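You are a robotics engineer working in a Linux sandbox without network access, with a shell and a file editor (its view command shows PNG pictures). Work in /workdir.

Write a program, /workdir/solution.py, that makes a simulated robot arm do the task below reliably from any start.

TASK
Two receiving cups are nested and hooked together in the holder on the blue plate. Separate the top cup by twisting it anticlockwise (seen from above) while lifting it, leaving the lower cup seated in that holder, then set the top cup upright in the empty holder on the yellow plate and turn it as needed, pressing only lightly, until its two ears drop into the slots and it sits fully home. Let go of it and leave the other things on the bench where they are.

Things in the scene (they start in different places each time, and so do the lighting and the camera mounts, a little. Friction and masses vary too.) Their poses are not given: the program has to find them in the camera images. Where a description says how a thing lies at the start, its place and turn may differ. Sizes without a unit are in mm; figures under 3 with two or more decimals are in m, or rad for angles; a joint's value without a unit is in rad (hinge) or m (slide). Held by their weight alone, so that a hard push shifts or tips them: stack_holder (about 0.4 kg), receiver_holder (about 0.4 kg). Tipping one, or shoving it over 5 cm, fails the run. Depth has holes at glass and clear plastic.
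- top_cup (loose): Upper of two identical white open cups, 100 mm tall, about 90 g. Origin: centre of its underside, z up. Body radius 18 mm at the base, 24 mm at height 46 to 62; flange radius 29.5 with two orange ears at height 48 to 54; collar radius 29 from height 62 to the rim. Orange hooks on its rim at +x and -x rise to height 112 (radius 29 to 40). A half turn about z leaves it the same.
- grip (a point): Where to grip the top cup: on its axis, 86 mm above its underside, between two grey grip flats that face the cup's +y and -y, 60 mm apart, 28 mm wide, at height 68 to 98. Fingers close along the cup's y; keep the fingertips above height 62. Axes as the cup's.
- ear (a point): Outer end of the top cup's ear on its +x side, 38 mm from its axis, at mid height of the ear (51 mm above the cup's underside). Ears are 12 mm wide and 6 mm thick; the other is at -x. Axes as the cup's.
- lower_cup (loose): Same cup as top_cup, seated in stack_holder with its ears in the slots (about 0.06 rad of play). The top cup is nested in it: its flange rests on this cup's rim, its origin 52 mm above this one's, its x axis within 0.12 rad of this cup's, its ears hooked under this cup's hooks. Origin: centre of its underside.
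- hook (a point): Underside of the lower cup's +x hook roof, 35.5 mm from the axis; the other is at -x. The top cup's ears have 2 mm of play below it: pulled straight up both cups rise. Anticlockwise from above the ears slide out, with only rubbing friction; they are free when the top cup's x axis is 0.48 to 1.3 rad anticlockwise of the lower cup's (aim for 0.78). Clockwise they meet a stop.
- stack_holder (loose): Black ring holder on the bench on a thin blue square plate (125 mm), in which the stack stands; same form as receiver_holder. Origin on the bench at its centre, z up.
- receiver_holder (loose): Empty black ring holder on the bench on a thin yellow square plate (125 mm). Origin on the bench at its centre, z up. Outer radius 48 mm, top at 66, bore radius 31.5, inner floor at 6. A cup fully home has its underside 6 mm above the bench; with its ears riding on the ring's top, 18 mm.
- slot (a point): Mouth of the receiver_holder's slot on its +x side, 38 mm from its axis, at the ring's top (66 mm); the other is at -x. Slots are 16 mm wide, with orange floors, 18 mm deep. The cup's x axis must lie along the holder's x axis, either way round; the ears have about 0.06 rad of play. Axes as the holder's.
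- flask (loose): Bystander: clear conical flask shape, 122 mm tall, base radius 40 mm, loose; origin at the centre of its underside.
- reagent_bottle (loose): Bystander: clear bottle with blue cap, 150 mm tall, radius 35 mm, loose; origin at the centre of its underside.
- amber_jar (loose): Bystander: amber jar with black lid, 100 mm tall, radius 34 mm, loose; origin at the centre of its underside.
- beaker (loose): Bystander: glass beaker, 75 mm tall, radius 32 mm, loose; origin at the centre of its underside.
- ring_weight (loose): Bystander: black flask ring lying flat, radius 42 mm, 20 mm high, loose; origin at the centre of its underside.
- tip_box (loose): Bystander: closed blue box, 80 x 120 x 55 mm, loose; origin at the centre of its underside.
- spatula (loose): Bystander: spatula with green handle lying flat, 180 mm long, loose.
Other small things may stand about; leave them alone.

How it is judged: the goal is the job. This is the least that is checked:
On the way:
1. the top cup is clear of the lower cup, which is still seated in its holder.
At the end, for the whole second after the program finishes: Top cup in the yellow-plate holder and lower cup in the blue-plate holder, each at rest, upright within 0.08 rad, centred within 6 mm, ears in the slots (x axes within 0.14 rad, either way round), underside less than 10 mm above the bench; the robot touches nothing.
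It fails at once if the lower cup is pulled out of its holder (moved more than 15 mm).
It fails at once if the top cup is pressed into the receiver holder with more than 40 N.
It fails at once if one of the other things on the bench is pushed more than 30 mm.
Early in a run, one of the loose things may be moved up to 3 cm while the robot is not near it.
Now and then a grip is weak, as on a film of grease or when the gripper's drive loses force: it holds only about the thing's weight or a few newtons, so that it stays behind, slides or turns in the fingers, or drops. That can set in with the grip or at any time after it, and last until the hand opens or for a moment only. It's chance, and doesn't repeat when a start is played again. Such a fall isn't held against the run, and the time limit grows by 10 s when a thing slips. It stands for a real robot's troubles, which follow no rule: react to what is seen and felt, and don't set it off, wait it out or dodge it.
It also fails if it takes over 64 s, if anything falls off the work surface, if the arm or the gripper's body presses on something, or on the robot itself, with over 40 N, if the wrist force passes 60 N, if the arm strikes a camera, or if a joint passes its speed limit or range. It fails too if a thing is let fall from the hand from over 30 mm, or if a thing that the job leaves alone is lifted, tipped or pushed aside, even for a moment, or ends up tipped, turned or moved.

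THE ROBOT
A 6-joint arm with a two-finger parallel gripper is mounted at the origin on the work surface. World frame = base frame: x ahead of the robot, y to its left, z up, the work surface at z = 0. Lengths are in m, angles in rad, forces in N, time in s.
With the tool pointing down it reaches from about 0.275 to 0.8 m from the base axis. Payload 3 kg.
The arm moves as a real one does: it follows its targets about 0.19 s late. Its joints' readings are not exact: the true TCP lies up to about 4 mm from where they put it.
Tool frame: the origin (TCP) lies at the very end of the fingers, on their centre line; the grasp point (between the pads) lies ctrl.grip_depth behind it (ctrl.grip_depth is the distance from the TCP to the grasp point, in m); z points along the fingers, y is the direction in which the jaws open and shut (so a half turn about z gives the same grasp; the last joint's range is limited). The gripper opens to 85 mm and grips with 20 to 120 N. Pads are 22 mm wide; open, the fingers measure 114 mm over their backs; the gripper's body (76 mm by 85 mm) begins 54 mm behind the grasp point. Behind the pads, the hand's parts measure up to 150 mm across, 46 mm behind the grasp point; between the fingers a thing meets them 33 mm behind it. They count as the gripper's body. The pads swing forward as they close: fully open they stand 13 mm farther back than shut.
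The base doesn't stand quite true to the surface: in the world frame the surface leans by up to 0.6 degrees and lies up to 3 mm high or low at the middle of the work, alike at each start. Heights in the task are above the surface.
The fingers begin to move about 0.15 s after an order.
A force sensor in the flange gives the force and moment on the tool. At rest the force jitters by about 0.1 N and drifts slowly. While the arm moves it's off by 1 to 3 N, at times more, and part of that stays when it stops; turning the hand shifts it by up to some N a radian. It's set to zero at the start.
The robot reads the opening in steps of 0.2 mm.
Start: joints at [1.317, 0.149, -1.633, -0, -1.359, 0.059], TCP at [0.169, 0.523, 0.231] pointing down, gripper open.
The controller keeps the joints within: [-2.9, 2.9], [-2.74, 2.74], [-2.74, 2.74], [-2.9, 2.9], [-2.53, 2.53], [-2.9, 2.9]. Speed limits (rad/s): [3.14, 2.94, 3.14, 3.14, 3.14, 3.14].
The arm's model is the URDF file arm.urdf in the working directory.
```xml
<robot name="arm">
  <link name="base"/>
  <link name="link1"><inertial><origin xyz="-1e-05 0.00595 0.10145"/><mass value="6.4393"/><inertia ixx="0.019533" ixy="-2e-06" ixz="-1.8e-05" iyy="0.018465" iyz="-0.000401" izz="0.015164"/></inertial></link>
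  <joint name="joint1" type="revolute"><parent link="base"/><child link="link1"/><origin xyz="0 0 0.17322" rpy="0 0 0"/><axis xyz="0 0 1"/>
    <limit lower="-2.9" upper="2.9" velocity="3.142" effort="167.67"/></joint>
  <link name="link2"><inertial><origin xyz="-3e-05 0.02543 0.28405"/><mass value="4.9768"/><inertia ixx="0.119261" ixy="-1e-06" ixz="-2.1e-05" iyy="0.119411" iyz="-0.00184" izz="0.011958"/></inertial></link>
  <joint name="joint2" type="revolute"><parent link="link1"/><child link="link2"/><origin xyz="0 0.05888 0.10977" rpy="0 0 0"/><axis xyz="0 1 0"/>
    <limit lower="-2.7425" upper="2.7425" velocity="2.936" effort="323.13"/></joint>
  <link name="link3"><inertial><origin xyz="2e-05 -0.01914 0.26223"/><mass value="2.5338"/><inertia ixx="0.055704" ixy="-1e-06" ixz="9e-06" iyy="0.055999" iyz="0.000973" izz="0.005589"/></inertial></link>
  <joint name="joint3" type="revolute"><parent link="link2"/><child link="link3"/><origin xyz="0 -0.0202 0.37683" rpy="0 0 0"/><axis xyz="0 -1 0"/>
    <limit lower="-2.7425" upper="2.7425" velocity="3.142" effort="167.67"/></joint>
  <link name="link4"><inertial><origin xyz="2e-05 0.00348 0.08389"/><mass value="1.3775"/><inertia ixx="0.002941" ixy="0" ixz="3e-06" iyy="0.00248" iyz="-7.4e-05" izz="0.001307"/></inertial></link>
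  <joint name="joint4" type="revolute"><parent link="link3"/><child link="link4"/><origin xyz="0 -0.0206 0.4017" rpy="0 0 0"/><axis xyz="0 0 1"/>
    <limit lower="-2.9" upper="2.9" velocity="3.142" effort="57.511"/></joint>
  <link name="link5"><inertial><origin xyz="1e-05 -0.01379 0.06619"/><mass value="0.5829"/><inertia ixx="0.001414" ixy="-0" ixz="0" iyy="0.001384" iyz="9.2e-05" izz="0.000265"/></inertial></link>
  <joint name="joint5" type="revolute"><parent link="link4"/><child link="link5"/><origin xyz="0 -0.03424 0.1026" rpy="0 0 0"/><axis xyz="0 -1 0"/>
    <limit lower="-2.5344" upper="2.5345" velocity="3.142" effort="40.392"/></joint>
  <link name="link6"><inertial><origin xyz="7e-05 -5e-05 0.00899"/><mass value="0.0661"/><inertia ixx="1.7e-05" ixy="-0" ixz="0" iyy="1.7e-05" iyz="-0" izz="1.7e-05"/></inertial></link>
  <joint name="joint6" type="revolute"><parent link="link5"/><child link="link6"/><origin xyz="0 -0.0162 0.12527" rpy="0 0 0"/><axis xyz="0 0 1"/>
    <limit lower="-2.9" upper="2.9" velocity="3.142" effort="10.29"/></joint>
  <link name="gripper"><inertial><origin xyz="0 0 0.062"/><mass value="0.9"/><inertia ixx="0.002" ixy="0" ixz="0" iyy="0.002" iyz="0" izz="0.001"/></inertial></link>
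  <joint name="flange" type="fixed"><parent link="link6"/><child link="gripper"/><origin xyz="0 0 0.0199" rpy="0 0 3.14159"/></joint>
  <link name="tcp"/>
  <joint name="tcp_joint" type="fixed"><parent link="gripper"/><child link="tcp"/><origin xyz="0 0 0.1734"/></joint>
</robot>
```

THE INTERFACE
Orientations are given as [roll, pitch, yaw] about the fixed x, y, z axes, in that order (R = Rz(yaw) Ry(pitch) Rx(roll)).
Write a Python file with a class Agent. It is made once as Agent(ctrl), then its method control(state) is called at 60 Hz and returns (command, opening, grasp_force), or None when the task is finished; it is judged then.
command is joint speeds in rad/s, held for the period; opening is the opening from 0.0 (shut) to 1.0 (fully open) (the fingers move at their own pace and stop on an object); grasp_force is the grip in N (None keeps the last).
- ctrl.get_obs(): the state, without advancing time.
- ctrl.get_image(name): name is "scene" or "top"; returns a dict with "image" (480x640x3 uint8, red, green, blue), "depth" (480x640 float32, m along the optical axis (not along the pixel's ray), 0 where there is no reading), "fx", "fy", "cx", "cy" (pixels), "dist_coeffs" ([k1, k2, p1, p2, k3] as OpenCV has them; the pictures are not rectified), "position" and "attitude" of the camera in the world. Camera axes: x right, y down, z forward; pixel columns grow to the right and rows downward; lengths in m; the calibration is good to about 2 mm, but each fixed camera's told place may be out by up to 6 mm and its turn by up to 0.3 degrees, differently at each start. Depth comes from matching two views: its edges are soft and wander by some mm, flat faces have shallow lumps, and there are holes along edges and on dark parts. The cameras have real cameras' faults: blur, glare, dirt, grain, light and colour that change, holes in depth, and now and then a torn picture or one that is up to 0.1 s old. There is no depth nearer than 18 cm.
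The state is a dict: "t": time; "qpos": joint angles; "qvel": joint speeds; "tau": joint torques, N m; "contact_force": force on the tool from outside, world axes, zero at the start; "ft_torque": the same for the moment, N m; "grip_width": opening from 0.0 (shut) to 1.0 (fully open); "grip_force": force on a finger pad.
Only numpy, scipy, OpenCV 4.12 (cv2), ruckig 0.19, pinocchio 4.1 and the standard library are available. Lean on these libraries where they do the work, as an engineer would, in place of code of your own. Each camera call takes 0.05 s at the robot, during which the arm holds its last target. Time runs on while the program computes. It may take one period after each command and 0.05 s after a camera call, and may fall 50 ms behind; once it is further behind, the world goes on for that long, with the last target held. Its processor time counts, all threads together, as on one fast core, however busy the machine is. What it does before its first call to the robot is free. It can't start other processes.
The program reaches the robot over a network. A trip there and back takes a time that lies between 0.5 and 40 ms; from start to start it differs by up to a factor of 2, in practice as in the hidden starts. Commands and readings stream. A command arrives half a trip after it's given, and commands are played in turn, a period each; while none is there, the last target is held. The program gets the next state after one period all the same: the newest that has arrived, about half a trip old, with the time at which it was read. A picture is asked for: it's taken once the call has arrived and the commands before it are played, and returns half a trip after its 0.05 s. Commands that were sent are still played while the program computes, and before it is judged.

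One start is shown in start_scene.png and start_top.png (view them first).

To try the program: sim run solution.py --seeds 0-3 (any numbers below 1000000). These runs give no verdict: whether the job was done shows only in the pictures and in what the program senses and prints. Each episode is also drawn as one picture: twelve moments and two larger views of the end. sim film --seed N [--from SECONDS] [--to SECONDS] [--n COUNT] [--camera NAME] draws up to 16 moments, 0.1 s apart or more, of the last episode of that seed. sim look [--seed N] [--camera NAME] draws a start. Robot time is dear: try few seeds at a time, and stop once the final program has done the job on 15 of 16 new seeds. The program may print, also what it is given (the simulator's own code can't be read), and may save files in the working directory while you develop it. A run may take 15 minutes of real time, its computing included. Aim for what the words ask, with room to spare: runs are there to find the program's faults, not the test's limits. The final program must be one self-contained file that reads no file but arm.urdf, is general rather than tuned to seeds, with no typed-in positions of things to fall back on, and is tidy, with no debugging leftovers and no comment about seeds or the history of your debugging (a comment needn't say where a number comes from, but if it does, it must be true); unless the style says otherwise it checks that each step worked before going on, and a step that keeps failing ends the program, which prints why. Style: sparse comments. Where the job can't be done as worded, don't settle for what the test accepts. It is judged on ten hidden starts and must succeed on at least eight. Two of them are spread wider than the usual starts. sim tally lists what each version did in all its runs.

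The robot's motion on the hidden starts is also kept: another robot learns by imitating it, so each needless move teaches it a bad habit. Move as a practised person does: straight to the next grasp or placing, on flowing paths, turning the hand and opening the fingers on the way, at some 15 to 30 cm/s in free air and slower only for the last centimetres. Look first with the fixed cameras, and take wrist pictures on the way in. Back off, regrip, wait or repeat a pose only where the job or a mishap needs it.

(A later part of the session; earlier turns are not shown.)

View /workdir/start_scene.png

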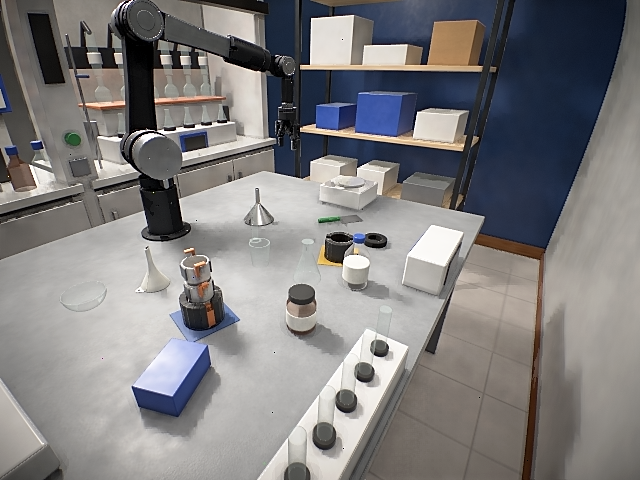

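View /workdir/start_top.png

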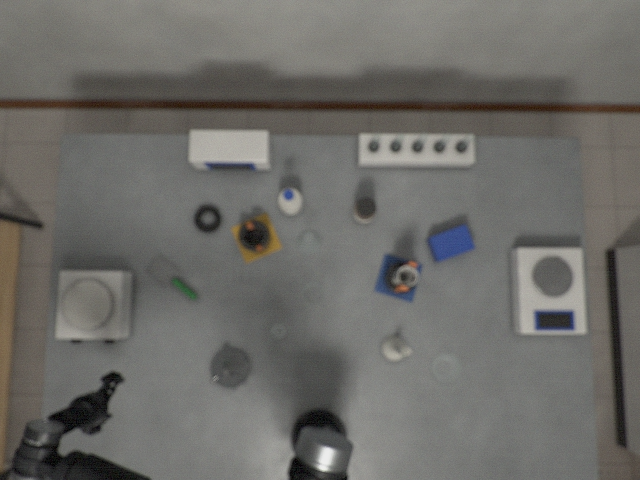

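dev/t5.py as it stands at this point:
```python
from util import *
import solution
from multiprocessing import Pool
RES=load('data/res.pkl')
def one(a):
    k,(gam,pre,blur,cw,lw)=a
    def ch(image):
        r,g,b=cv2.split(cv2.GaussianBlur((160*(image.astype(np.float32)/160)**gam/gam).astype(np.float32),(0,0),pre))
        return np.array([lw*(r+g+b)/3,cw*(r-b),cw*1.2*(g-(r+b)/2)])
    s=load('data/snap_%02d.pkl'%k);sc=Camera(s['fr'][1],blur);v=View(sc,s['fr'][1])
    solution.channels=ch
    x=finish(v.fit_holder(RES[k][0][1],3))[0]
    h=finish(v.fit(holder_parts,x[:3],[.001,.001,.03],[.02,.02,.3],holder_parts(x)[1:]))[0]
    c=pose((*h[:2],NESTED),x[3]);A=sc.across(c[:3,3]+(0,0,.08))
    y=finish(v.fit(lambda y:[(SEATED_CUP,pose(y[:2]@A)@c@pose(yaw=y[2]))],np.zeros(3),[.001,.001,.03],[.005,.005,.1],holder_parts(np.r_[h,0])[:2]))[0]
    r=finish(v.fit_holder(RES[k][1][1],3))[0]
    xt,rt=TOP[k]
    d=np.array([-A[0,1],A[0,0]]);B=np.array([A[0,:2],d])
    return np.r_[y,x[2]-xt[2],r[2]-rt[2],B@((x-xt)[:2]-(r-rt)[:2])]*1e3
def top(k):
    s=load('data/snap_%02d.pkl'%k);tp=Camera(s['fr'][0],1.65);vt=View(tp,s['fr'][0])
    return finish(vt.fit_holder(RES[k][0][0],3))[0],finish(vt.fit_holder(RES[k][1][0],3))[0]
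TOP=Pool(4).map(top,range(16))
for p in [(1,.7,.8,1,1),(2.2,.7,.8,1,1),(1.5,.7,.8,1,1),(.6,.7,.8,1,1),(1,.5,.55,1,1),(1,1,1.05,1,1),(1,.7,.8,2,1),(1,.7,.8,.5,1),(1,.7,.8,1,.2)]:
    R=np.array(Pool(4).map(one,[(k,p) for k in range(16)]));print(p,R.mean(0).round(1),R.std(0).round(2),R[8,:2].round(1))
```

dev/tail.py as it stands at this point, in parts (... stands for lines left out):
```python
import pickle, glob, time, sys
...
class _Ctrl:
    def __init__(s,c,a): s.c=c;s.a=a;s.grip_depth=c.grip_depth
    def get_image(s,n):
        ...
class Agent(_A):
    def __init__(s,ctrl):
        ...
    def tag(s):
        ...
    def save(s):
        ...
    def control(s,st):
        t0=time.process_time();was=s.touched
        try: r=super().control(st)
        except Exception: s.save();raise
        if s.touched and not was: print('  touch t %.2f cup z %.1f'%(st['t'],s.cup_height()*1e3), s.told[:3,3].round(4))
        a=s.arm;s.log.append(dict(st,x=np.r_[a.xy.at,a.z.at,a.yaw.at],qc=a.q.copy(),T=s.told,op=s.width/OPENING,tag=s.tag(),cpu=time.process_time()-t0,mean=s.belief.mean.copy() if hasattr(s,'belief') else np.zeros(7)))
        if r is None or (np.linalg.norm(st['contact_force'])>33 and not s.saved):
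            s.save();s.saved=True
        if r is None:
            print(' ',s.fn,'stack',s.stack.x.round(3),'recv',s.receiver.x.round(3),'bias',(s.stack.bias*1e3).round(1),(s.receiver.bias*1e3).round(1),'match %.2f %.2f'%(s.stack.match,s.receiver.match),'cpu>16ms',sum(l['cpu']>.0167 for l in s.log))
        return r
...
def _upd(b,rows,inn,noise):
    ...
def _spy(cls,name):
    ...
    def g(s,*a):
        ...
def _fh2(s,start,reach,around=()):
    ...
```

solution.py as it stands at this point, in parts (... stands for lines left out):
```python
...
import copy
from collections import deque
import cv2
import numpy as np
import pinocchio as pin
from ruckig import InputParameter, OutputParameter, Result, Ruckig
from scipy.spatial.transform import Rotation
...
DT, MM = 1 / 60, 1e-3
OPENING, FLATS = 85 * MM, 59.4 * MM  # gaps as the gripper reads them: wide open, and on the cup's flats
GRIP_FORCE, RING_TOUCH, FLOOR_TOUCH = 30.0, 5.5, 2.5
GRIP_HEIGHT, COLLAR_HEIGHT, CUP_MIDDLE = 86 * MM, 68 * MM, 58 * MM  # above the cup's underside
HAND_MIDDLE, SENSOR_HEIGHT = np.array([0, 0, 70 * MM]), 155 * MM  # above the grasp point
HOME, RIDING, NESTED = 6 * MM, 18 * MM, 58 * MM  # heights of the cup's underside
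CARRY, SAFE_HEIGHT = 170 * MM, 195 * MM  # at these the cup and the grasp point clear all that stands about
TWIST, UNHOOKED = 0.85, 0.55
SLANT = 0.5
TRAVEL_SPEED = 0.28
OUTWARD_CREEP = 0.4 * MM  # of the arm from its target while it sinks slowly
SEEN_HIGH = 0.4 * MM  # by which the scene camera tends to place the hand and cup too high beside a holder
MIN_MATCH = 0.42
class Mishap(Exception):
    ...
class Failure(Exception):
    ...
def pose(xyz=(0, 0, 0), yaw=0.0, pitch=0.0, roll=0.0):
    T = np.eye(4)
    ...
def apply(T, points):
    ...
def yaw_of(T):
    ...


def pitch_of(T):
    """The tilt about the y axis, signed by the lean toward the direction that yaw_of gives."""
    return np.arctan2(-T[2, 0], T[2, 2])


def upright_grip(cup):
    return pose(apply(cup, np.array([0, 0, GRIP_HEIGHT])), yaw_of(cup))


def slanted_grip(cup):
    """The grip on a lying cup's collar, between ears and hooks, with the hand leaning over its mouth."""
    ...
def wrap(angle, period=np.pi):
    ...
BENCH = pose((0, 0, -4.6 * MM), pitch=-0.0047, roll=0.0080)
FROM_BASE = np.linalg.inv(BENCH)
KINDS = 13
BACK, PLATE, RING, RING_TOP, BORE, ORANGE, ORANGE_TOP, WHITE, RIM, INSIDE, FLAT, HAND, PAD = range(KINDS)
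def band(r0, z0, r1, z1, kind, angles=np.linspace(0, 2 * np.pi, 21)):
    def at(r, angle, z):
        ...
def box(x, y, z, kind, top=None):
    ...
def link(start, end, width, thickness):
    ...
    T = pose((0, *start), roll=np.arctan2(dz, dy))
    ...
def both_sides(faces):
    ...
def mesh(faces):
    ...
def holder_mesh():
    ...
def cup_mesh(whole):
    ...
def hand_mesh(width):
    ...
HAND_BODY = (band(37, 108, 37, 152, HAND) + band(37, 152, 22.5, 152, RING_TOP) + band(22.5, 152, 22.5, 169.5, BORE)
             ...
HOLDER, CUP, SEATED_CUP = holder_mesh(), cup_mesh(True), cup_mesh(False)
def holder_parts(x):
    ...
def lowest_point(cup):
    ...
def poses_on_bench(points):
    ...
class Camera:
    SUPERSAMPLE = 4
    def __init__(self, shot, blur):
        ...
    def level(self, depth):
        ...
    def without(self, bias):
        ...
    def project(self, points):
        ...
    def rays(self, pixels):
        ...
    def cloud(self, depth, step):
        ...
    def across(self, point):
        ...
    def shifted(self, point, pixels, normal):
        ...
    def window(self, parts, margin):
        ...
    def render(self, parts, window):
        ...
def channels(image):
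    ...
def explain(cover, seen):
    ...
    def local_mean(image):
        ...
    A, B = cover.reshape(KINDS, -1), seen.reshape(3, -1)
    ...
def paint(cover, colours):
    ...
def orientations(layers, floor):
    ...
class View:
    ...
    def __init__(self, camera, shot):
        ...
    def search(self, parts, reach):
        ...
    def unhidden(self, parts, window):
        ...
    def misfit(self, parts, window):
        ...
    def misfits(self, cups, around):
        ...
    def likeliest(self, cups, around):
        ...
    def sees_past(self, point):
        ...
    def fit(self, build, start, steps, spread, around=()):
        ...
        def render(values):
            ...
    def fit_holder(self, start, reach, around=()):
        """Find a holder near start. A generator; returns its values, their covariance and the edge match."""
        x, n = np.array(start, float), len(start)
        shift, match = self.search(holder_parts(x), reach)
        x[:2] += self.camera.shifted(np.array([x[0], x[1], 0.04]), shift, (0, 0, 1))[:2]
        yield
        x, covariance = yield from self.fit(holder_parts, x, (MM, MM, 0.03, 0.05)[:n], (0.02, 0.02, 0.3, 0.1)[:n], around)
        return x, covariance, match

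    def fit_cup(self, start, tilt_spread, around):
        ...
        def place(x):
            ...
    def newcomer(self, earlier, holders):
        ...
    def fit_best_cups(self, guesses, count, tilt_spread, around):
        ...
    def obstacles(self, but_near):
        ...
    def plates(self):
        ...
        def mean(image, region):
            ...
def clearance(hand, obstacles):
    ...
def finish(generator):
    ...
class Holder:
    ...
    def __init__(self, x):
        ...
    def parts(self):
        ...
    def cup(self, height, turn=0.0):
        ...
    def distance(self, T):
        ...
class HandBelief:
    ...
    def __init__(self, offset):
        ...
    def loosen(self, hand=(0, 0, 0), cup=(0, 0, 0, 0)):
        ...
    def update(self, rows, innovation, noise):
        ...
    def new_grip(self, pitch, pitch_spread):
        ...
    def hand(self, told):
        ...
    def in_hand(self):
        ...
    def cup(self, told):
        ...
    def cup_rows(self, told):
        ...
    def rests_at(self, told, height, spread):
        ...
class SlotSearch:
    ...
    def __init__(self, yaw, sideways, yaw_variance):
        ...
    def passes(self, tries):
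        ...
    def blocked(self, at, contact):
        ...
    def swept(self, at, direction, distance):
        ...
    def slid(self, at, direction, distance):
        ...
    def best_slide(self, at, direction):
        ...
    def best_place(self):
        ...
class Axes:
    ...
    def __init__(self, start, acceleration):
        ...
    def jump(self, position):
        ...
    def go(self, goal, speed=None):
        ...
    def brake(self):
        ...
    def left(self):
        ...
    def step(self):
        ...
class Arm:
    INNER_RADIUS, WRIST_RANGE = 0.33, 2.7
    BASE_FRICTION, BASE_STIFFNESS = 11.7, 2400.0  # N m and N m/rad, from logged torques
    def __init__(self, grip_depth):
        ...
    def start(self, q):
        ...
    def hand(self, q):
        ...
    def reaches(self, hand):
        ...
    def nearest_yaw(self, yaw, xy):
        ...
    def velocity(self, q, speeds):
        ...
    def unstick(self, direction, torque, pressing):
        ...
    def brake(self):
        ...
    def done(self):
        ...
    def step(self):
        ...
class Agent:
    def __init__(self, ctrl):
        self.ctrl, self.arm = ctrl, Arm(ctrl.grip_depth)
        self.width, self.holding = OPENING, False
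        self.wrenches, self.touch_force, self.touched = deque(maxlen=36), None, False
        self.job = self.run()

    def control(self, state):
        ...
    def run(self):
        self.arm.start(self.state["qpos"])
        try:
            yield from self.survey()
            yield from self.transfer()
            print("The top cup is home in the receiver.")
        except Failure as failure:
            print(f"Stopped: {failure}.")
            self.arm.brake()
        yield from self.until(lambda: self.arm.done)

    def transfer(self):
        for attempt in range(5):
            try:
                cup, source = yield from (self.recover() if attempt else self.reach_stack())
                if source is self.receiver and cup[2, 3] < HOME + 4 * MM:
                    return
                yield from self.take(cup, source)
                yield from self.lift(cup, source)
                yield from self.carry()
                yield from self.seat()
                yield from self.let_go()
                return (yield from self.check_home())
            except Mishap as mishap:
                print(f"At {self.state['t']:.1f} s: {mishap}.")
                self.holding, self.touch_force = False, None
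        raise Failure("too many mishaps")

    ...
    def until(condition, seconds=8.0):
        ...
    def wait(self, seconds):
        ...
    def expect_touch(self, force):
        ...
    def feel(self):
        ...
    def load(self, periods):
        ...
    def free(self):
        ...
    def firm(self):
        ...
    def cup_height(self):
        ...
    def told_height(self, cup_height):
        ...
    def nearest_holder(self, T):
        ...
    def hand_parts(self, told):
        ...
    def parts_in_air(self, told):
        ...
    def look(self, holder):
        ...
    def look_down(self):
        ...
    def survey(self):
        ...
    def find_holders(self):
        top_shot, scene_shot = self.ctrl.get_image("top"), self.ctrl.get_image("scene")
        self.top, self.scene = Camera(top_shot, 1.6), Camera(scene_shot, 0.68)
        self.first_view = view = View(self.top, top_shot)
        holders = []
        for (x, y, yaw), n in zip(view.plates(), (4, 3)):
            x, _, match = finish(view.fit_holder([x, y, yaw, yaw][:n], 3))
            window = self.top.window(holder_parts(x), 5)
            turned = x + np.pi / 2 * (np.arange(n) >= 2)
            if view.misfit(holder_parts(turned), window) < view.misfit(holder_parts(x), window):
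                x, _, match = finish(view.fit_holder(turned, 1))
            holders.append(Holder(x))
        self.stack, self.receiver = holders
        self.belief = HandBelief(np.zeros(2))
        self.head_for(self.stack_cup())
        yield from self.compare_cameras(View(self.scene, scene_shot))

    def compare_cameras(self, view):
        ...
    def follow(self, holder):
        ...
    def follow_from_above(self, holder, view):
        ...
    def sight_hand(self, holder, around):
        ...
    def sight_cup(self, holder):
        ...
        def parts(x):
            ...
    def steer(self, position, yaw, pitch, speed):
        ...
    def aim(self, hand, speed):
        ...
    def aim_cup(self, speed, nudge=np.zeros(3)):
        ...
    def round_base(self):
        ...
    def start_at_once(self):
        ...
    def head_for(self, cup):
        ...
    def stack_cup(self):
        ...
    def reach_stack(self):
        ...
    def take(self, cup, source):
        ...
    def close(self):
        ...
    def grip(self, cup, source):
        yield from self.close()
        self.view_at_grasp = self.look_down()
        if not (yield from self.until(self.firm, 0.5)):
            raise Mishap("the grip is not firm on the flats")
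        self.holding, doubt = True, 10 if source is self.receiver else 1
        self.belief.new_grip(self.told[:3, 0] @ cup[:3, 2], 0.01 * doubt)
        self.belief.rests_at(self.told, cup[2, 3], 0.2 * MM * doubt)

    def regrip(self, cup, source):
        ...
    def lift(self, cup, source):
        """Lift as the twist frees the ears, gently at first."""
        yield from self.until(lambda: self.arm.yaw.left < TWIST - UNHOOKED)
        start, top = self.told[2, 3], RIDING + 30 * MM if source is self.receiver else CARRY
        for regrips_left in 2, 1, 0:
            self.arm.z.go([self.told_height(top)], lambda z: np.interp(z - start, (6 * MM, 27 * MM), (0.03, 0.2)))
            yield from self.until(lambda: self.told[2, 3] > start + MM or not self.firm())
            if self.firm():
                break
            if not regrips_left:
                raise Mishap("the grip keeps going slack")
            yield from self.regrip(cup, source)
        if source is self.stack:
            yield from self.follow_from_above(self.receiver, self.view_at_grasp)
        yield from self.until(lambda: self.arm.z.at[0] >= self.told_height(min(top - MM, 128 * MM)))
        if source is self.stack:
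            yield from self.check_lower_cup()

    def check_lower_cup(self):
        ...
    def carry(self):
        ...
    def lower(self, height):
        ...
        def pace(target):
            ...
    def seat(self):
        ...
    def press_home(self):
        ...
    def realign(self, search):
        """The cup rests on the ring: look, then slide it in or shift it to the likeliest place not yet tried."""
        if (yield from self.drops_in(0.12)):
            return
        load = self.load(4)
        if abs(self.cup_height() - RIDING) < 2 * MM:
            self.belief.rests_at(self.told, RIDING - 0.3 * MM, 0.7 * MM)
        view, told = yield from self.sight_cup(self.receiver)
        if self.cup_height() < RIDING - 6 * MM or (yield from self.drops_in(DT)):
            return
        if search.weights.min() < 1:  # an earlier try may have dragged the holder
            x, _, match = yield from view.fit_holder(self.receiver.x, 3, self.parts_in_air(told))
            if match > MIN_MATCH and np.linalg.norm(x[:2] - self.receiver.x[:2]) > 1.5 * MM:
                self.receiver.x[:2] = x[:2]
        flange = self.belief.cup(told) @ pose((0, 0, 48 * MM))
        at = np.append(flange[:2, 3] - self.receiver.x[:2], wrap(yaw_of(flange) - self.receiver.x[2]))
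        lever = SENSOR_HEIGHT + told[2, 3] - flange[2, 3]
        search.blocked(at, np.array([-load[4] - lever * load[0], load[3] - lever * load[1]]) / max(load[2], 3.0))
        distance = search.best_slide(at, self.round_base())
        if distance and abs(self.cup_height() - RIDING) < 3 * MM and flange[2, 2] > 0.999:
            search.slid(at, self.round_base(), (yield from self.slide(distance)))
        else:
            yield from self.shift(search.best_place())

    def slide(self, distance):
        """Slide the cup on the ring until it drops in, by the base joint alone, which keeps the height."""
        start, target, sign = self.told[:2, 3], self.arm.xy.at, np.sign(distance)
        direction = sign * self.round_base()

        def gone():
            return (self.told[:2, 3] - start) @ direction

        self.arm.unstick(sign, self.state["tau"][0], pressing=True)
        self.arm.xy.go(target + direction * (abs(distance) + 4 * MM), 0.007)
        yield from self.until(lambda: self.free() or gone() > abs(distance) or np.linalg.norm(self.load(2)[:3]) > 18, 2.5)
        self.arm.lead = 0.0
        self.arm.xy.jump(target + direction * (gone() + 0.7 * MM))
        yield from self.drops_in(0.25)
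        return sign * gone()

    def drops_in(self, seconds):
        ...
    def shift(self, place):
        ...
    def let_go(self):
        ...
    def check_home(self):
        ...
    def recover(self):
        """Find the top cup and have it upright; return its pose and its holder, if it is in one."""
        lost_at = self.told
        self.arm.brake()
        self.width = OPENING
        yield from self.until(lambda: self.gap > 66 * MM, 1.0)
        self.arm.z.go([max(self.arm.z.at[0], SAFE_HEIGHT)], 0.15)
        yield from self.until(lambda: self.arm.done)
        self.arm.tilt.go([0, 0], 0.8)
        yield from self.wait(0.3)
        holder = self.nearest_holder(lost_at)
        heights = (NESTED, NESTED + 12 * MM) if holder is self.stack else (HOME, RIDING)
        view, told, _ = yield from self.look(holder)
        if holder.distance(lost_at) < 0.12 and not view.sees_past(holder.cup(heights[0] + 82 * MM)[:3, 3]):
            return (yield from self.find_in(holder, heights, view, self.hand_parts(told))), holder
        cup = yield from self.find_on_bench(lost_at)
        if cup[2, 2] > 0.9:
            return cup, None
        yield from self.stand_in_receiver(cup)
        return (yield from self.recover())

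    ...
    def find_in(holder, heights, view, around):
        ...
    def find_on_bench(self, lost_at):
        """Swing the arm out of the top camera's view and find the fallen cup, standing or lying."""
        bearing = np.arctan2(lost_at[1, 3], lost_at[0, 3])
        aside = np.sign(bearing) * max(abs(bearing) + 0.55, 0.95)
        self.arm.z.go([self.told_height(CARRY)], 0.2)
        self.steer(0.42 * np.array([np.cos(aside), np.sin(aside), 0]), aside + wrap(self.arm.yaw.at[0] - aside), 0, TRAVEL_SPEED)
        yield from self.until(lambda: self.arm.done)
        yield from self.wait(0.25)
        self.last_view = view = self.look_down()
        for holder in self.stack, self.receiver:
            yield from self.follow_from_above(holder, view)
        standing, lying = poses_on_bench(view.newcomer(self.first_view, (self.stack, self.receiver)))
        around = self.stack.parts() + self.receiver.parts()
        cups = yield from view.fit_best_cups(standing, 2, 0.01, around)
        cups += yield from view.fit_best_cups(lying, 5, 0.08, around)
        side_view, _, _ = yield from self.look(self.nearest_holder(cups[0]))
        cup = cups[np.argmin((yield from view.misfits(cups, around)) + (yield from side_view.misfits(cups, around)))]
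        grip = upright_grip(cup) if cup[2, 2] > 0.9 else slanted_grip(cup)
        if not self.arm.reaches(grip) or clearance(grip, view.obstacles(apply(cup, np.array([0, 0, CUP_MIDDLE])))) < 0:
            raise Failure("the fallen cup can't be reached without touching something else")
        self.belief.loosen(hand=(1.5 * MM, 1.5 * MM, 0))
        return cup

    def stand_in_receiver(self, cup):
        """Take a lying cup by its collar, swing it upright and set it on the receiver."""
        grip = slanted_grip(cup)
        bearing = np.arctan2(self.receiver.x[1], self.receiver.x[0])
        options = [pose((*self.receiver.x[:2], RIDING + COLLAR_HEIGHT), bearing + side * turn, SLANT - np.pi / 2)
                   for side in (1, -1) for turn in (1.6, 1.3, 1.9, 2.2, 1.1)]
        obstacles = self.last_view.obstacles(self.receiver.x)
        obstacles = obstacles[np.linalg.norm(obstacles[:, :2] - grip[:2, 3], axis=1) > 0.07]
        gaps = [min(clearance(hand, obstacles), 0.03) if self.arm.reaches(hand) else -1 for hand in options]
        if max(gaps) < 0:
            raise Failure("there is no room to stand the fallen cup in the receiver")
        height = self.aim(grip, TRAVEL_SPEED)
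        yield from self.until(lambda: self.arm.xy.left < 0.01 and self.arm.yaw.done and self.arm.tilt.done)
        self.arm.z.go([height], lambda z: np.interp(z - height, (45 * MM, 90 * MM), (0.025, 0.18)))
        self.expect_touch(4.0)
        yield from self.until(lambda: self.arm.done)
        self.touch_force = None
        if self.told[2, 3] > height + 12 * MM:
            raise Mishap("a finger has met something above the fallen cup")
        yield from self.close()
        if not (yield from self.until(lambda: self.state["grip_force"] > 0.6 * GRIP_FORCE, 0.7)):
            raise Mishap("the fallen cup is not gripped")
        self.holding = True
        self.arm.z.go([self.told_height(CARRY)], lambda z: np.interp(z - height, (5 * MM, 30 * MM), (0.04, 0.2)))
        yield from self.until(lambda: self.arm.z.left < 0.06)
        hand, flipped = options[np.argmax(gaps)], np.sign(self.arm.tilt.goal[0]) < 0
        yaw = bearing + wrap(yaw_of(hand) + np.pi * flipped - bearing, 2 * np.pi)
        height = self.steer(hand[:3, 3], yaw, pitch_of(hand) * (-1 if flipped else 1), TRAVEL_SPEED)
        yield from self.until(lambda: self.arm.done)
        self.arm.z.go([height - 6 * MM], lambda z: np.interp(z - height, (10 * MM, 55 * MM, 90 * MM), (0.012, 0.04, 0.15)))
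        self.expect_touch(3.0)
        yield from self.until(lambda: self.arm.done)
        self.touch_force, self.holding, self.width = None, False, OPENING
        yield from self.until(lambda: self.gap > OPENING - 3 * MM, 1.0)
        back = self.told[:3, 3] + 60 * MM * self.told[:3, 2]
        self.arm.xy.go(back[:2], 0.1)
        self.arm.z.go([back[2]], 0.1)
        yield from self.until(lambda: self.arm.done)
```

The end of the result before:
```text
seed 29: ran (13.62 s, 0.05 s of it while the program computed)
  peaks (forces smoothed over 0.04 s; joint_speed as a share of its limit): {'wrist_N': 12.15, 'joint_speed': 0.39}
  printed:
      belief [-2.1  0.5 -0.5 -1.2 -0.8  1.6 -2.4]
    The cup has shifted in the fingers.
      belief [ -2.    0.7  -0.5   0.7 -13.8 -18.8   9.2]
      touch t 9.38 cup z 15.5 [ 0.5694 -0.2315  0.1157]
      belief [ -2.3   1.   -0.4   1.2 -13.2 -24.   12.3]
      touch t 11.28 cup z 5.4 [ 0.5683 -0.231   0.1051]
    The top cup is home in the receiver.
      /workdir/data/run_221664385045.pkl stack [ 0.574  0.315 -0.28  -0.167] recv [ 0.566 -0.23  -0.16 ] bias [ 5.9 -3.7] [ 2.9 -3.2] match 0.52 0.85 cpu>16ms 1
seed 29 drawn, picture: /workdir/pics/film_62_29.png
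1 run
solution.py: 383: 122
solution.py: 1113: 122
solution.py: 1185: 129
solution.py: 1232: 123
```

```bash
cd /workdir && python3 - <<'E'
s=open('solution.py').read()
def rep(a,b):
    global s
    assert s.count(a)==1,(s.count(a),a)
    s=s.replace(a,b)
rep("""        x, covariance = yield from self.fit(holder_parts, x, (MM, MM, 0.03, 0.05)[:n], (0.02, 0.02, 0.3, 0.1)[:n], around)
""","""        steps, spread = (MM, MM, 0.03, 0.05)[:n], (20 * MM, 20 * MM, 0.3, 0.1)[:n]
        x, covariance = yield from self.fit(holder_parts, x, steps, spread, around)
""")
rep("""        yield from self.until(lambda: self.free() or gone() > abs(distance) or np.linalg.norm(self.load(2)[:3]) > 18, 2.5)
""","""        yield from self.until(lambda: self.free() or jammed() or gone() > abs(distance), 2.5)
""")
rep("""            return (self.told[:2, 3] - start) @ direction

""","""            return (self.told[:2, 3] - start) @ direction

        def jammed():
            return np.linalg.norm(self.load(2)[:3]) > 18

""")
rep("""        self.steer(0.42 * np.array([np.cos(aside), np.sin(aside), 0]), aside + wrap(self.arm.yaw.at[0] - aside), 0, TRAVEL_SPEED)
""","""        yaw = aside + wrap(self.arm.yaw.at[0] - aside)
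        self.steer(0.42 * np.array([np.cos(aside), np.sin(aside), 0]), yaw, 0, TRAVEL_SPEED)
""")
rep("""        self.arm.z.go([height - 6 * MM], lambda z: np.interp(z - height, (10 * MM, 55 * MM, 90 * MM), (0.012, 0.04, 0.15)))
""","""        self.arm.z.go([height - 6 * MM], lambda z: np.interp((z - height) / MM, (10, 55, 90), (0.012, 0.04, 0.15)))
""")
rep("x, _, match = finish(view.fit_holder([x, y, yaw, yaw][:n], 3))","x, _, _ = finish(view.fit_holder([x, y, yaw, yaw][:n], 3))")
rep("x, _, match = finish(view.fit_holder(turned, 1))","x, _, _ = finish(view.fit_holder(turned, 1))")
rep("""        cup = yield from self.find_on_bench(lost_at)
        if cup[2, 2] > 0.9:
            return cup, None
        yield from self.stand_in_receiver(cup)
        return (yield from self.recover())
""","""        return (yield from self.find_on_bench(lost_at)), None
""")
rep('''"""Find the top cup and have it upright; return its pose and its holder, if it is in one."""''','''"""Back off and find the top cup; return its pose and its holder, if it is in one."""''')
rep("""                    return
                yield from self.take(cup, source)
""","""                    return
                if is_lying(cup):
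                    yield from self.stand_in_receiver(cup)
                    continue
                yield from self.take(cup, source)
""")
rep("for attempt in range(5):","for attempt in range(6):")
rep("grip = upright_grip(cup) if cup[2, 2] > 0.9 else slanted_grip(cup)","grip = slanted_grip(cup) if is_lying(cup) else upright_grip(cup)")
rep("""def upright_grip(cup):""","""def is_lying(cup):
    return cup[2, 2] < 0.7


def upright_grip(cup):""")
rep("""            print(f"Stopped: {failure}.")
""","""            print(f"Stopped: {failure}.")
            self.holding, self.touch_force = False, None
""")
rep("""        load = self.load(4)
""","""        print("The cup rests on the ring; realigning.")
        load = self.load(4)
""")
rep("""        if not self.arm.reaches(grip) or clearance(grip, view.obstacles(apply(cup, np.array([0, 0, CUP_MIDDLE])))) < 0:
""","""        obstacles = view.obstacles(but_near=apply(cup, np.array([0, 0, CUP_MIDDLE])))
        if not self.arm.reaches(grip) or clearance(grip, obstacles) < 0:
""")
rep("self.last_view.obstacles(self.receiver.x)","self.last_view.obstacles(but_near=self.receiver.x)")
rep("""        self.job = self.run()
""","""        self.state = self.told = self.gap = self.unloaded = None
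        self.top = self.scene = self.first_view = self.last_view = None
        self.stack = self.receiver = self.belief = None
        self.job = self.run()
""")
s=s.replace("self.view_at_grasp","self.last_view")
open('solution.py','w').write(s)
E
sed -i "s/if hasattr(s,'belief') else/if s.belief else/" dev/tail.py
awk 'length>120{print FILENAME": "FNR": "length}' solution.py; python3 -c "import solution"; sed -n '/^class Agent/,$p' solution.py
```

```text
class Agent:
    def __init__(self, ctrl):
        self.ctrl, self.arm = ctrl, Arm(ctrl.grip_depth)
        self.width, self.holding = OPENING, False
        self.wrenches, self.touch_force, self.touched = deque(maxlen=36), None, False
        self.state = self.told = self.gap = self.unloaded = None
        self.top = self.scene = self.first_view = self.last_view = None
        self.stack = self.receiver = self.belief = None
        self.job = self.run()

    def control(self, state):
        self.state, self.told, self.gap = state, self.arm.hand(state["qpos"]), state["grip_width"] * OPENING
        self.wrenches.append(np.concatenate([state["contact_force"], state["ft_torque"]]))
        self.feel()
        if self.holding and self.state["grip_force"] < GRIP_FORCE / 2:  # the cup may be sliding
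            self.belief.loosen(cup=(0.3 * MM, 1.5 * MM, 0.01, 0.005))
        try:
            if self.holding and self.gap < self.width + 2 * MM:
                self.job.throw(Mishap("the cup has slipped from the fingers"))
            else:
                next(self.job)
        except StopIteration:
            return None
        return self.arm.step(), self.width / OPENING, GRIP_FORCE

    def run(self):
        self.arm.start(self.state["qpos"])
        try:
            yield from self.survey()
            yield from self.transfer()
            print("The top cup is home in the receiver.")
        except Failure as failure:
            print(f"Stopped: {failure}.")
            self.holding, self.touch_force = False, None
            self.arm.brake()
        yield from self.until(lambda: self.arm.done)

    def transfer(self):
        for attempt in range(6):
            try:
                cup, source = yield from (self.recover() if attempt else self.reach_stack())
                if source is self.receiver and cup[2, 3] < HOME + 4 * MM:
                    return
                if is_lying(cup):
                    yield from self.stand_in_receiver(cup)
                    continue
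                yield from self.take(cup, source)
                yield from self.lift(cup, source)
                yield from self.carry()
                yield from self.seat()
                yield from self.let_go()
                return (yield from self.check_home())
            except Mishap as mishap:
                print(f"At {self.state['t']:.1f} s: {mishap}.")
                self.holding, self.touch_force = False, None
        raise Failure("too many mishaps")

    # -- Sensing --

    @staticmethod
    def until(condition, seconds=8.0):
        for _ in range(round(seconds / DT)):
            if condition():
                return True
            yield
        return False

    def wait(self, seconds):
        yield from self.until(lambda: False, seconds)

    def expect_touch(self, force):
        self.touch_force, self.touched = force, False

    def feel(self):
        """On the way down, stop at the first touch and take back the lead that the target has on the arm."""
        if self.touch_force:
            self.unloaded = np.median(self.wrenches, axis=0)
            if self.load(1)[2] > self.touch_force + 20 * abs(self.arm.z.input.current_velocity[0]):
                self.touch_force, self.touched = None, True
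                self.arm.z.jump([self.told[2, 3] - 0.3 * MM])

    def load(self, periods):
        return np.mean(list(self.wrenches)[-periods:], axis=0) - self.unloaded

    def free(self):
        return self.load(2)[2] < 2.0

    def firm(self):
        return self.state["grip_force"] > 0.6 * GRIP_FORCE and -MM < self.gap - FLATS < 1.6 * MM

    def cup_height(self):
        return self.belief.cup(self.told)[2, 3]

    def told_height(self, cup_height):
        return cup_height + GRIP_HEIGHT - self.belief.mean[2] - self.belief.mean[4]

    def nearest_holder(self, T):
        return min(self.stack, self.receiver, key=lambda holder: holder.distance(T))

    def hand_parts(self, told):
        return [(hand_mesh(min(self.gap, OPENING)), self.belief.hand(told))]

    def parts_in_air(self, told):
        return self.hand_parts(told) + ([(CUP, self.belief.cup(told))] if self.holding else [])

    def look(self, holder):
        """A scene picture, the hand's told pose in it, and how far that may be off for the picture's age."""
        told, shot = self.told, self.ctrl.get_image("scene")
        age_error = 0.025 * self.arm.velocity(self.state["qpos"], self.state["qvel"])
        yield
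        return View(self.scene.without(holder.bias), shot), told, age_error

    def look_down(self):
        return View(self.top, self.ctrl.get_image("top"))

    def survey(self):
        for _ in range(4):
            try:
                return (yield from self.find_holders())
            except Mishap as mishap:
                print(f"Looking again: {mishap}.")
                yield
        raise Failure("the holders can't be found")

    def find_holders(self):
        top_shot, scene_shot = self.ctrl.get_image("top"), self.ctrl.get_image("scene")
        self.top, self.scene = Camera(top_shot, 1.6), Camera(scene_shot, 0.68)
        self.first_view = view = View(self.top, top_shot)
        holders = []
        for (x, y, yaw), n in zip(view.plates(), (4, 3)):
            x, _, _ = finish(view.fit_holder([x, y, yaw, yaw][:n], 3))
            window = self.top.window(holder_parts(x), 5)
            turned = x + np.pi / 2 * (np.arange(n) >= 2)
            if view.misfit(holder_parts(turned), window) < view.misfit(holder_parts(x), window):
                x, _, _ = finish(view.fit_holder(turned, 1))
            holders.append(Holder(x))
        self.stack, self.receiver = holders
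        self.belief = HandBelief(np.zeros(2))
        self.head_for(self.stack_cup())
        yield from self.compare_cameras(View(self.scene, scene_shot))

    def compare_cameras(self, view):
        """Measure the scene camera's bias at each holder, leaning on the other where one is badly seen."""
        biases, weights = [], []
        for holder, other in (self.stack, self.receiver), (self.receiver, self.stack):
            x, covariance, holder.match = yield from view.fit_holder(holder.x, 9, holder_parts(other.x))
            biases.append(x[:2] - holder.x[:2])
            if holder.match < MIN_MATCH or np.linalg.norm(biases[-1]) > 22 * MM:
                holder.match, covariance = 0.0, np.eye(2)
            elif holder is self.stack:
                holder.x[3] = (holder.x[3] + x[3]) / 2
            weights.append(np.linalg.inv(9 * covariance[:2, :2] + np.eye(2) * (0.4 * MM) ** 2))
        if not (self.stack.match or self.receiver.match):
            raise Mishap("the scene camera doesn't confirm the holders")
        tie = np.eye(2) / (2.3 * MM) ** 2
        system = np.block([[weights[0] + tie, -tie], [-tie, weights[1] + tie]])
        solved = np.linalg.solve(system, np.concatenate([w @ b for w, b in zip(weights, biases)]))
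        self.stack.bias, self.receiver.bias = solved[:2], solved[2:]
        self.belief = HandBelief(-self.stack.bias / 2)

    def follow(self, holder):
        """Look for a holder again. A move is believed once two pictures agree; a small change is camera bias."""
        previous = None
        for _ in range(3):
            view, told, _ = yield from self.look(holder)
            x, covariance, match = yield from view.fit_holder(holder.x, 20, self.parts_in_air(told))
            change = x[:2] - holder.x[:2]
            if match < max(MIN_MATCH, 0.65 * holder.match):
                continue
            if np.linalg.norm(change) < 4 * MM:
                holder.bias = holder.bias + np.linalg.solve(np.eye(2) + covariance[:2, :2] / (0.5 * MM) ** 2, change)
                return
            if previous is not None and np.linalg.norm(x[:2] - previous[:2]) < 2.5 * MM:
                holder.x = x
                return
            previous = x

    def follow_from_above(self, holder, view):
        x, _, match = yield from view.fit_holder(holder.x[:3], 13, holder.parts()[1:])
        if match > MIN_MATCH and np.linalg.norm(x[:2] - holder.x[:2]) > MM:
            holder.x[:3] = x

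    def sight_hand(self, holder, around):
        view, told, age_error = yield from self.look(holder)
        (shape, hand), = parts = self.hand_parts(told)
        middle = apply(hand, HAND_MIDDLE)
        across = view.camera.across(middle)
        shift, match = view.search(parts, 6)
        start = across @ view.camera.shifted(middle, shift, np.cross(*across))
        x, covariance = yield from view.fit(lambda x: [(shape, pose(x @ across) @ hand)], start, (MM, MM),
                                            (5 * MM, 5 * MM), around)
        if match > 0.3 and np.linalg.norm(x) < 14 * MM:
            late = across @ age_error
            noise = 9 * covariance + np.diag([0.7 * MM, 1.5 * MM]) ** 2 + np.outer(late, late)
            self.belief.update(across @ np.eye(3, 7), x, noise)

    def sight_cup(self, holder):
        """Refine the belief from a picture of the cup in the hand; return the picture and the told pose."""
        view, told, age_error = yield from self.look(holder)
        (shape, hand), = self.hand_parts(told)
        grip = self.belief.cup(told) @ pose((0, 0, GRIP_HEIGHT))
        across, hand_across = view.camera.across(grip[:3, 3]), view.camera.across(apply(hand, HAND_MIDDLE))

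        def parts(x):
            cup = pose(x[2:4] @ across) @ grip @ pose(pitch=x[4]) @ pose((0, 0, -GRIP_HEIGHT), x[5])
            return [(CUP, cup), (shape, pose(x[:2] @ hand_across) @ hand)]

        starts = [np.array([0, 0, 0, slid * MM, 0, 0]) for slid in (0, 6, 12, -6, -12, -18, -24)]
        best = yield from view.likeliest([parts(x)[0][1] for x in starts], [(shape, hand), *holder.parts()])
        x, covariance = yield from view.fit(parts, starts[best], (MM, MM, MM, MM, 0.025, 0.04),
                                            (5 * MM,) * 4 + (0.1, 0.15), holder.parts())
        if np.linalg.norm(x[2:4] - x[:2] * (0, 1)) > 8 * MM or abs(x[3] - x[1]) > 4.5 * MM or abs(x[4]) > 0.08:
            print("The cup has shifted in the fingers.")
            self.belief.loosen(cup=(2 * MM, 15 * MM, 0.15, 0.02))
        askew = (self.gap - FLATS - 0.4 * MM) / (11 * MM)  # a turned cup wedges the pads apart by their edges
        if askew > 2 * abs(self.belief.mean[6]):
            self.belief.loosen(cup=(0, 0, 0, 1.5 * askew))
        rows = np.vstack([hand_across @ np.eye(3, 7), across @ self.belief.cup_rows(told), np.eye(7)[5:]])
        late = np.concatenate([hand_across @ age_error, across @ age_error, [0, 0]])
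        floor = np.diag([0.7 * MM, 1.5 * MM, 0.4 * MM, 0.5 * MM, 0.02, 0.02]) ** 2
        x[[1, 3]] -= SEEN_HIGH
        self.belief.update(rows, x, 9 * covariance + floor + np.outer(late, late))
        return view, told

    # -- Steering --

    def steer(self, position, yaw, pitch, speed):
        """Send everything but the height to a true pose of the hand; return the told height of that pose."""
        told = position - self.belief.mean[:3]
        seconds = max(np.linalg.norm(told[:2] - self.arm.xy.at) / speed, 0.4)
        self.arm.xy.go(told[:2], speed)
        self.arm.yaw.go([yaw], np.clip(abs(yaw - self.arm.yaw.at[0]) / seconds, 0.3, 1.6))
        self.arm.tilt.go([pitch, 0], 0.8)
        return told[2]

    def aim(self, hand, speed):
        yaw = self.arm.nearest_yaw(yaw_of(hand), hand[:2, 3])
        return self.steer(hand[:3, 3], yaw, pitch_of(hand) * np.cos(yaw - yaw_of(hand)), speed)

    def aim_cup(self, speed, nudge=np.zeros(3)):
        """Steer so that the cup's flange and ears come above the receiver's opening."""
        xy = self.receiver.x[:2] + nudge[:2]
        xy -= OUTWARD_CREEP * xy / np.linalg.norm(xy)
        cup = pose((*xy, RIDING), self.arm.nearest_yaw(self.receiver.x[2] + nudge[2], xy))
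        self.aim(cup @ np.linalg.inv(self.belief.in_hand()), speed)

    def round_base(self):
        x, y = self.told[:2, 3]
        return np.array([-y, x]) / np.hypot(x, y)

    def start_at_once(self):
        way = (self.arm.xy.goal - self.told[:2, 3]) @ self.round_base()
        if abs(way) > 0.5 * MM:
            self.arm.unstick(np.sign(way), self.state["tau"][0], pressing=False)

    def head_for(self, cup):
        height = max(self.aim(upright_grip(cup), TRAVEL_SPEED) + 55 * MM, SAFE_HEIGHT)
        seconds = self.arm.xy.left / TRAVEL_SPEED + 0.5
        self.arm.z.go([height], max(abs(height - self.arm.z.at[0]) / seconds, 0.01))

    # -- Steps --

    def stack_cup(self):
        return pose((*self.stack.x[:2], NESTED), self.stack.x[3])

    def reach_stack(self):
        self.head_for(self.stack_cup())
        yield from self.until(lambda: self.arm.xy.left < 0.09)
        yield from self.follow(self.stack)
        return self.stack_cup(), self.stack

    def take(self, cup, source):
        grip, holder = upright_grip(cup), self.nearest_holder(cup)
        self.head_for(cup)
        yield from self.until(lambda: self.arm.xy.left < 6 * MM and self.arm.yaw.left < 0.1)
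        height = self.aim(grip, 0.1)
        self.arm.z.go([height], lambda z: np.interp(z - height, (50 * MM, 80 * MM), (0.06, 0.18)))
        self.expect_touch(4.0)
        yield from self.until(lambda: self.touched or self.told[2, 3] < height + 46 * MM)
        yield from self.sight_hand(holder, [(SEATED_CUP, cup), *holder.parts()])
        self.aim(grip, 0.05)
        self.start_at_once()
        yield from self.until(lambda: self.arm.done)
        if self.touched:
            raise Mishap("a finger has met something above the grip")
        self.touch_force = None
        yield from self.grip(cup, source)
        if source is self.stack:
            self.arm.yaw.go(self.arm.yaw.at + wrap(self.stack.x[2] + TWIST - self.arm.yaw.at), 1.3)
        yield from self.sight_cup(holder)

    def close(self):
        self.arm.z.go(self.arm.z.at + 3 * MM, 0.01)  # the pads swing down as they close
        for self.width in np.linspace(76 * MM, 50 * MM, 26):
            yield

    def grip(self, cup, source):
        yield from self.close()
        self.last_view = self.look_down()
        if not (yield from self.until(self.firm, 0.5)):
            raise Mishap("the grip is not firm on the flats")
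        self.holding, doubt = True, 10 if source is self.receiver else 1
        self.belief.new_grip(self.told[:3, 0] @ cup[:3, 2], 0.01 * doubt)
        self.belief.rests_at(self.told, cup[2, 3], 0.2 * MM * doubt)

    def regrip(self, cup, source):
        print("The grip has gone slack; gripping again.")
        self.arm.z.jump([self.told[2, 3]])
        yield from self.until(lambda: abs(wrap(yaw_of(self.told) - self.arm.yaw.goal[0])) < 0.05)
        self.holding, self.width = False, 76 * MM
        yield from self.until(lambda: self.gap > 64 * MM, 1.0)
        yield from self.grip(cup, source)

    def lift(self, cup, source):
        """Lift as the twist frees the ears, gently at first."""
        yield from self.until(lambda: self.arm.yaw.left < TWIST - UNHOOKED)
        start, top = self.told[2, 3], RIDING + 30 * MM if source is self.receiver else CARRY
        for regrips_left in 2, 1, 0:
            self.arm.z.go([self.told_height(top)], lambda z: np.interp(z - start, (6 * MM, 27 * MM), (0.03, 0.2)))
            yield from self.until(lambda: self.told[2, 3] > start + MM or not self.firm())
            if self.firm():
                break
            if not regrips_left:
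                raise Mishap("the grip keeps going slack")
            yield from self.regrip(cup, source)
        if source is self.stack:
            yield from self.follow_from_above(self.receiver, self.last_view)
        yield from self.until(lambda: self.arm.z.at[0] >= self.told_height(min(top - MM, 128 * MM)))
        if source is self.stack:
            yield from self.check_lower_cup()

    def check_lower_cup(self):
        for _ in range(2):
            view, told, _ = yield from self.look(self.stack)
            lifted = self.stack.cup(max(self.belief.cup(told)[2, 3] - NESTED + HOME, RIDING))
            around = self.stack.parts()[:1] + self.parts_in_air(told)
            if not (yield from view.likeliest([self.stack.cup(HOME), lifted], around)):
                return
            yield from self.wait(0.4)
        raise Failure("the lower cup has come along")

    def carry(self):
        self.aim_cup(TRAVEL_SPEED)
        self.belief.loosen(hand=(1.6 * MM, 1.6 * MM, 0.15 * MM), cup=(0.3 * MM, 0.1 * MM, 0.005, 0))
        yield from self.until(lambda: self.arm.xy.left < 0.06)
        self.arm.z.go([min(self.told_height(90 * MM), self.arm.z.goal[0])], 0.16)
        yield from self.follow(self.receiver)
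        self.aim_cup(TRAVEL_SPEED)
        yield from self.until(lambda: self.arm.xy.left < 5 * MM and self.arm.yaw.left < 0.2)

    def lower(self, height):
        """Lower the cup, slowest where the ring's top or the floor may be met."""
        heights = np.array([7.5, 9.5, 14, 15.3, 20, 22, 38, 50, 80, 110]) * MM
        speeds = np.array([6, 22, 22, 7, 7, 16, 22, 80, 140, 180]) * MM

        def pace(target):
            return np.interp([target - self.told_height(0), self.cup_height() - 1.7 * MM], heights, speeds).min()

        self.arm.z.go([self.told_height(height)], pace)

    def seat(self):
        self.expect_touch(RING_TOUCH)
        self.lower(RIDING + 2 * MM)
        yield from self.until(lambda: self.touched or self.cup_height() < 41 * MM)
        yield from self.sight_cup(self.receiver)
        if not self.touched:
            self.aim_cup(0.03)
            self.start_at_once()
        sideways = self.scene.across(self.receiver.cup(RIDING)[:3, 3])[0, :2]
        search = SlotSearch(self.receiver.x[2], sideways, self.belief.covariance[6, 6] + 0.009 ** 2)
        for attempt in range(7):
            if attempt:
                yield from self.realign(search)
            if not self.touched:
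                yield from self.press_home()
            if self.cup_height() < RIDING - 6 * MM:
                return
        raise Mishap("the ears don't find the slots")

    def press_home(self):
        self.lower(HOME - 4 * MM)
        yield from self.until(lambda: self.touched or self.cup_height() < RIDING - 7 * MM)
        if not self.touched:
            self.touch_force = FLOOR_TOUCH
            yield from self.until(lambda: self.touched or self.arm.z.done)
        self.touch_force = None

    def realign(self, search):
        """The cup rests on the ring: look, then slide it in or shift it to the likeliest place not yet tried."""
        if (yield from self.drops_in(0.12)):
            return
        print("The cup rests on the ring; realigning.")
        load = self.load(4)
        if abs(self.cup_height() - RIDING) < 2 * MM:
            self.belief.rests_at(self.told, RIDING - 0.3 * MM, 0.7 * MM)
        view, told = yield from self.sight_cup(self.receiver)
        if self.cup_height() < RIDING - 6 * MM or (yield from self.drops_in(DT)):
            return
        if search.weights.min() < 1:  # an earlier try may have dragged the holder
            x, _, match = yield from view.fit_holder(self.receiver.x, 3, self.parts_in_air(told))
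            if match > MIN_MATCH and np.linalg.norm(x[:2] - self.receiver.x[:2]) > 1.5 * MM:
                self.receiver.x[:2] = x[:2]
        flange = self.belief.cup(told) @ pose((0, 0, 48 * MM))
        at = np.append(flange[:2, 3] - self.receiver.x[:2], wrap(yaw_of(flange) - self.receiver.x[2]))
        lever = SENSOR_HEIGHT + told[2, 3] - flange[2, 3]
        search.blocked(at, np.array([-load[4] - lever * load[0], load[3] - lever * load[1]]) / max(load[2], 3.0))
        distance = search.best_slide(at, self.round_base())
        if distance and abs(self.cup_height() - RIDING) < 3 * MM and flange[2, 2] > 0.999:
            search.slid(at, self.round_base(), (yield from self.slide(distance)))
        else:
            yield from self.shift(search.best_place())

    def slide(self, distance):
        """Slide the cup on the ring until it drops in, by the base joint alone, which keeps the height."""
        start, target, sign = self.told[:2, 3], self.arm.xy.at, np.sign(distance)
        direction = sign * self.round_base()

        def gone():
            return (self.told[:2, 3] - start) @ direction

        def jammed():
            return np.linalg.norm(self.load(2)[:3]) > 18

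        self.arm.unstick(sign, self.state["tau"][0], pressing=True)
        self.arm.xy.go(target + direction * (abs(distance) + 4 * MM), 0.007)
        yield from self.until(lambda: self.free() or jammed() or gone() > abs(distance), 2.5)
        self.arm.lead = 0.0
        self.arm.xy.jump(target + direction * (gone() + 0.7 * MM))
        yield from self.drops_in(0.25)
        return sign * gone()

    def drops_in(self, seconds):
        if (yield from self.until(self.free, seconds)):
            self.wrenches.extend([self.unloaded] * self.wrenches.maxlen)
            self.expect_touch(RING_TOUCH)
        return not self.touched

    def shift(self, place):
        start = self.told[2, 3]
        self.arm.z.go([start + 22 * MM], 0.035)  # joint friction holds the arm until its target is well ahead
        yield from self.until(lambda: self.told[2, 3] > start + 0.7 * MM, 1.5)
        self.aim_cup(0.03, place)
        self.start_at_once()
        self.lower(RIDING + 3 * MM)
        yield from self.wait(0.3)
        self.expect_touch(RING_TOUCH)
        yield from self.until(lambda: self.touched or self.arm.done)

    def let_go(self):
        self.holding, self.width = False, 76 * MM
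        if not (yield from self.until(lambda: self.gap > 73 * MM or self.state["grip_force"] < 1, 1.0)):
            raise Failure("the fingers don't open")
        self.arm.z.go([self.told[2, 3] + 65 * MM], 0.15)

    def check_home(self):
        yield from self.until(lambda: self.arm.z.done)
        view, told, _ = yield from self.look(self.receiver)
        around = self.receiver.parts() + self.hand_parts(told)
        riding = yield from view.likeliest([self.receiver.cup(HOME), self.receiver.cup(RIDING)], around)
        if riding or not self.touched:
            raise Mishap("the cup may not be home")

    # -- After a mishap --

    def recover(self):
        """Back off and find the top cup; return its pose and its holder, if it is in one."""
        lost_at = self.told
        self.arm.brake()
        self.width = OPENING
        yield from self.until(lambda: self.gap > 66 * MM, 1.0)
        self.arm.z.go([max(self.arm.z.at[0], SAFE_HEIGHT)], 0.15)
        yield from self.until(lambda: self.arm.done)
        self.arm.tilt.go([0, 0], 0.8)
        yield from self.wait(0.3)
        holder = self.nearest_holder(lost_at)
        heights = (NESTED, NESTED + 12 * MM) if holder is self.stack else (HOME, RIDING)
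        view, told, _ = yield from self.look(holder)
        if holder.distance(lost_at) < 0.12 and not view.sees_past(holder.cup(heights[0] + 82 * MM)[:3, 3]):
            return (yield from self.find_in(holder, heights, view, self.hand_parts(told))), holder
        return (yield from self.find_on_bench(lost_at)), None

    @staticmethod
    def find_in(holder, heights, view, around):
        cups = [holder.cup(height, turn) for height in heights for turn in np.arange(14) * np.pi / 14]
        around = around + holder.parts()
        cup = cups[(yield from view.likeliest(cups, around))]
        return (yield from view.fit_cup(cup, 0.1 if len(holder.x) == 3 else 0.01, around))

    def find_on_bench(self, lost_at):
        """Swing the arm out of the top camera's view and find the fallen cup, standing or lying."""
        bearing = np.arctan2(lost_at[1, 3], lost_at[0, 3])
        aside = np.sign(bearing) * max(abs(bearing) + 0.55, 0.95)
        self.arm.z.go([self.told_height(CARRY)], 0.2)
        yaw = aside + wrap(self.arm.yaw.at[0] - aside)
        self.steer(0.42 * np.array([np.cos(aside), np.sin(aside), 0]), yaw, 0, TRAVEL_SPEED)
        yield from self.until(lambda: self.arm.done)
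        yield from self.wait(0.25)
        self.last_view = view = self.look_down()
        for holder in self.stack, self.receiver:
            yield from self.follow_from_above(holder, view)
        standing, lying = poses_on_bench(view.newcomer(self.first_view, (self.stack, self.receiver)))
        around = self.stack.parts() + self.receiver.parts()
        cups = yield from view.fit_best_cups(standing, 2, 0.01, around)
        cups += yield from view.fit_best_cups(lying, 5, 0.08, around)
        side_view, _, _ = yield from self.look(self.nearest_holder(cups[0]))
        cup = cups[np.argmin((yield from view.misfits(cups, around)) + (yield from side_view.misfits(cups, around)))]
        grip = slanted_grip(cup) if is_lying(cup) else upright_grip(cup)
        obstacles = view.obstacles(but_near=apply(cup, np.array([0, 0, CUP_MIDDLE])))
        if not self.arm.reaches(grip) or clearance(grip, obstacles) < 0:
            raise Failure("the fallen cup can't be reached without touching something else")
        self.belief.loosen(hand=(1.5 * MM, 1.5 * MM, 0))
        return cup

    def stand_in_receiver(self, cup):
        """Take a lying cup by its collar, swing it upright and set it on the receiver."""
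        grip = slanted_grip(cup)
        bearing = np.arctan2(self.receiver.x[1], self.receiver.x[0])
        options = [pose((*self.receiver.x[:2], RIDING + COLLAR_HEIGHT), bearing + side * turn, SLANT - np.pi / 2)
                   for side in (1, -1) for turn in (1.6, 1.3, 1.9, 2.2, 1.1)]
        obstacles = self.last_view.obstacles(but_near=self.receiver.x)
        obstacles = obstacles[np.linalg.norm(obstacles[:, :2] - grip[:2, 3], axis=1) > 0.07]
        gaps = [min(clearance(hand, obstacles), 0.03) if self.arm.reaches(hand) else -1 for hand in options]
        if max(gaps) < 0:
            raise Failure("there is no room to stand the fallen cup in the receiver")
        height = self.aim(grip, TRAVEL_SPEED)
        yield from self.until(lambda: self.arm.xy.left < 0.01 and self.arm.yaw.done and self.arm.tilt.done)
        self.arm.z.go([height], lambda z: np.interp(z - height, (45 * MM, 90 * MM), (0.025, 0.18)))
        self.expect_touch(4.0)
        yield from self.until(lambda: self.arm.done)
        self.touch_force = None
        if self.told[2, 3] > height + 12 * MM:
            raise Mishap("a finger has met something above the fallen cup")
        yield from self.close()
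        if not (yield from self.until(lambda: self.state["grip_force"] > 0.6 * GRIP_FORCE, 0.7)):
            raise Mishap("the fallen cup is not gripped")
        self.holding = True
        self.arm.z.go([self.told_height(CARRY)], lambda z: np.interp(z - height, (5 * MM, 30 * MM), (0.04, 0.2)))
        yield from self.until(lambda: self.arm.z.left < 0.06)
        hand, flipped = options[np.argmax(gaps)], np.sign(self.arm.tilt.goal[0]) < 0
        yaw = bearing + wrap(yaw_of(hand) + np.pi * flipped - bearing, 2 * np.pi)
        height = self.steer(hand[:3, 3], yaw, pitch_of(hand) * (-1 if flipped else 1), TRAVEL_SPEED)
        yield from self.until(lambda: self.arm.done)
        self.arm.z.go([height - 6 * MM], lambda z: np.interp((z - height) / MM, (10, 55, 90), (0.012, 0.04, 0.15)))
        self.expect_touch(3.0)
        yield from self.until(lambda: self.arm.done)
        self.touch_force, self.holding, self.width = None, False, OPENING
        yield from self.until(lambda: self.gap > OPENING - 3 * MM, 1.0)
        back = self.told[:3, 3] + 60 * MM * self.told[:3, 2]
        self.arm.xy.go(back[:2], 0.1)
        self.arm.z.go([back[2]], 0.1)
        yield from self.until(lambda: self.arm.done)
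```

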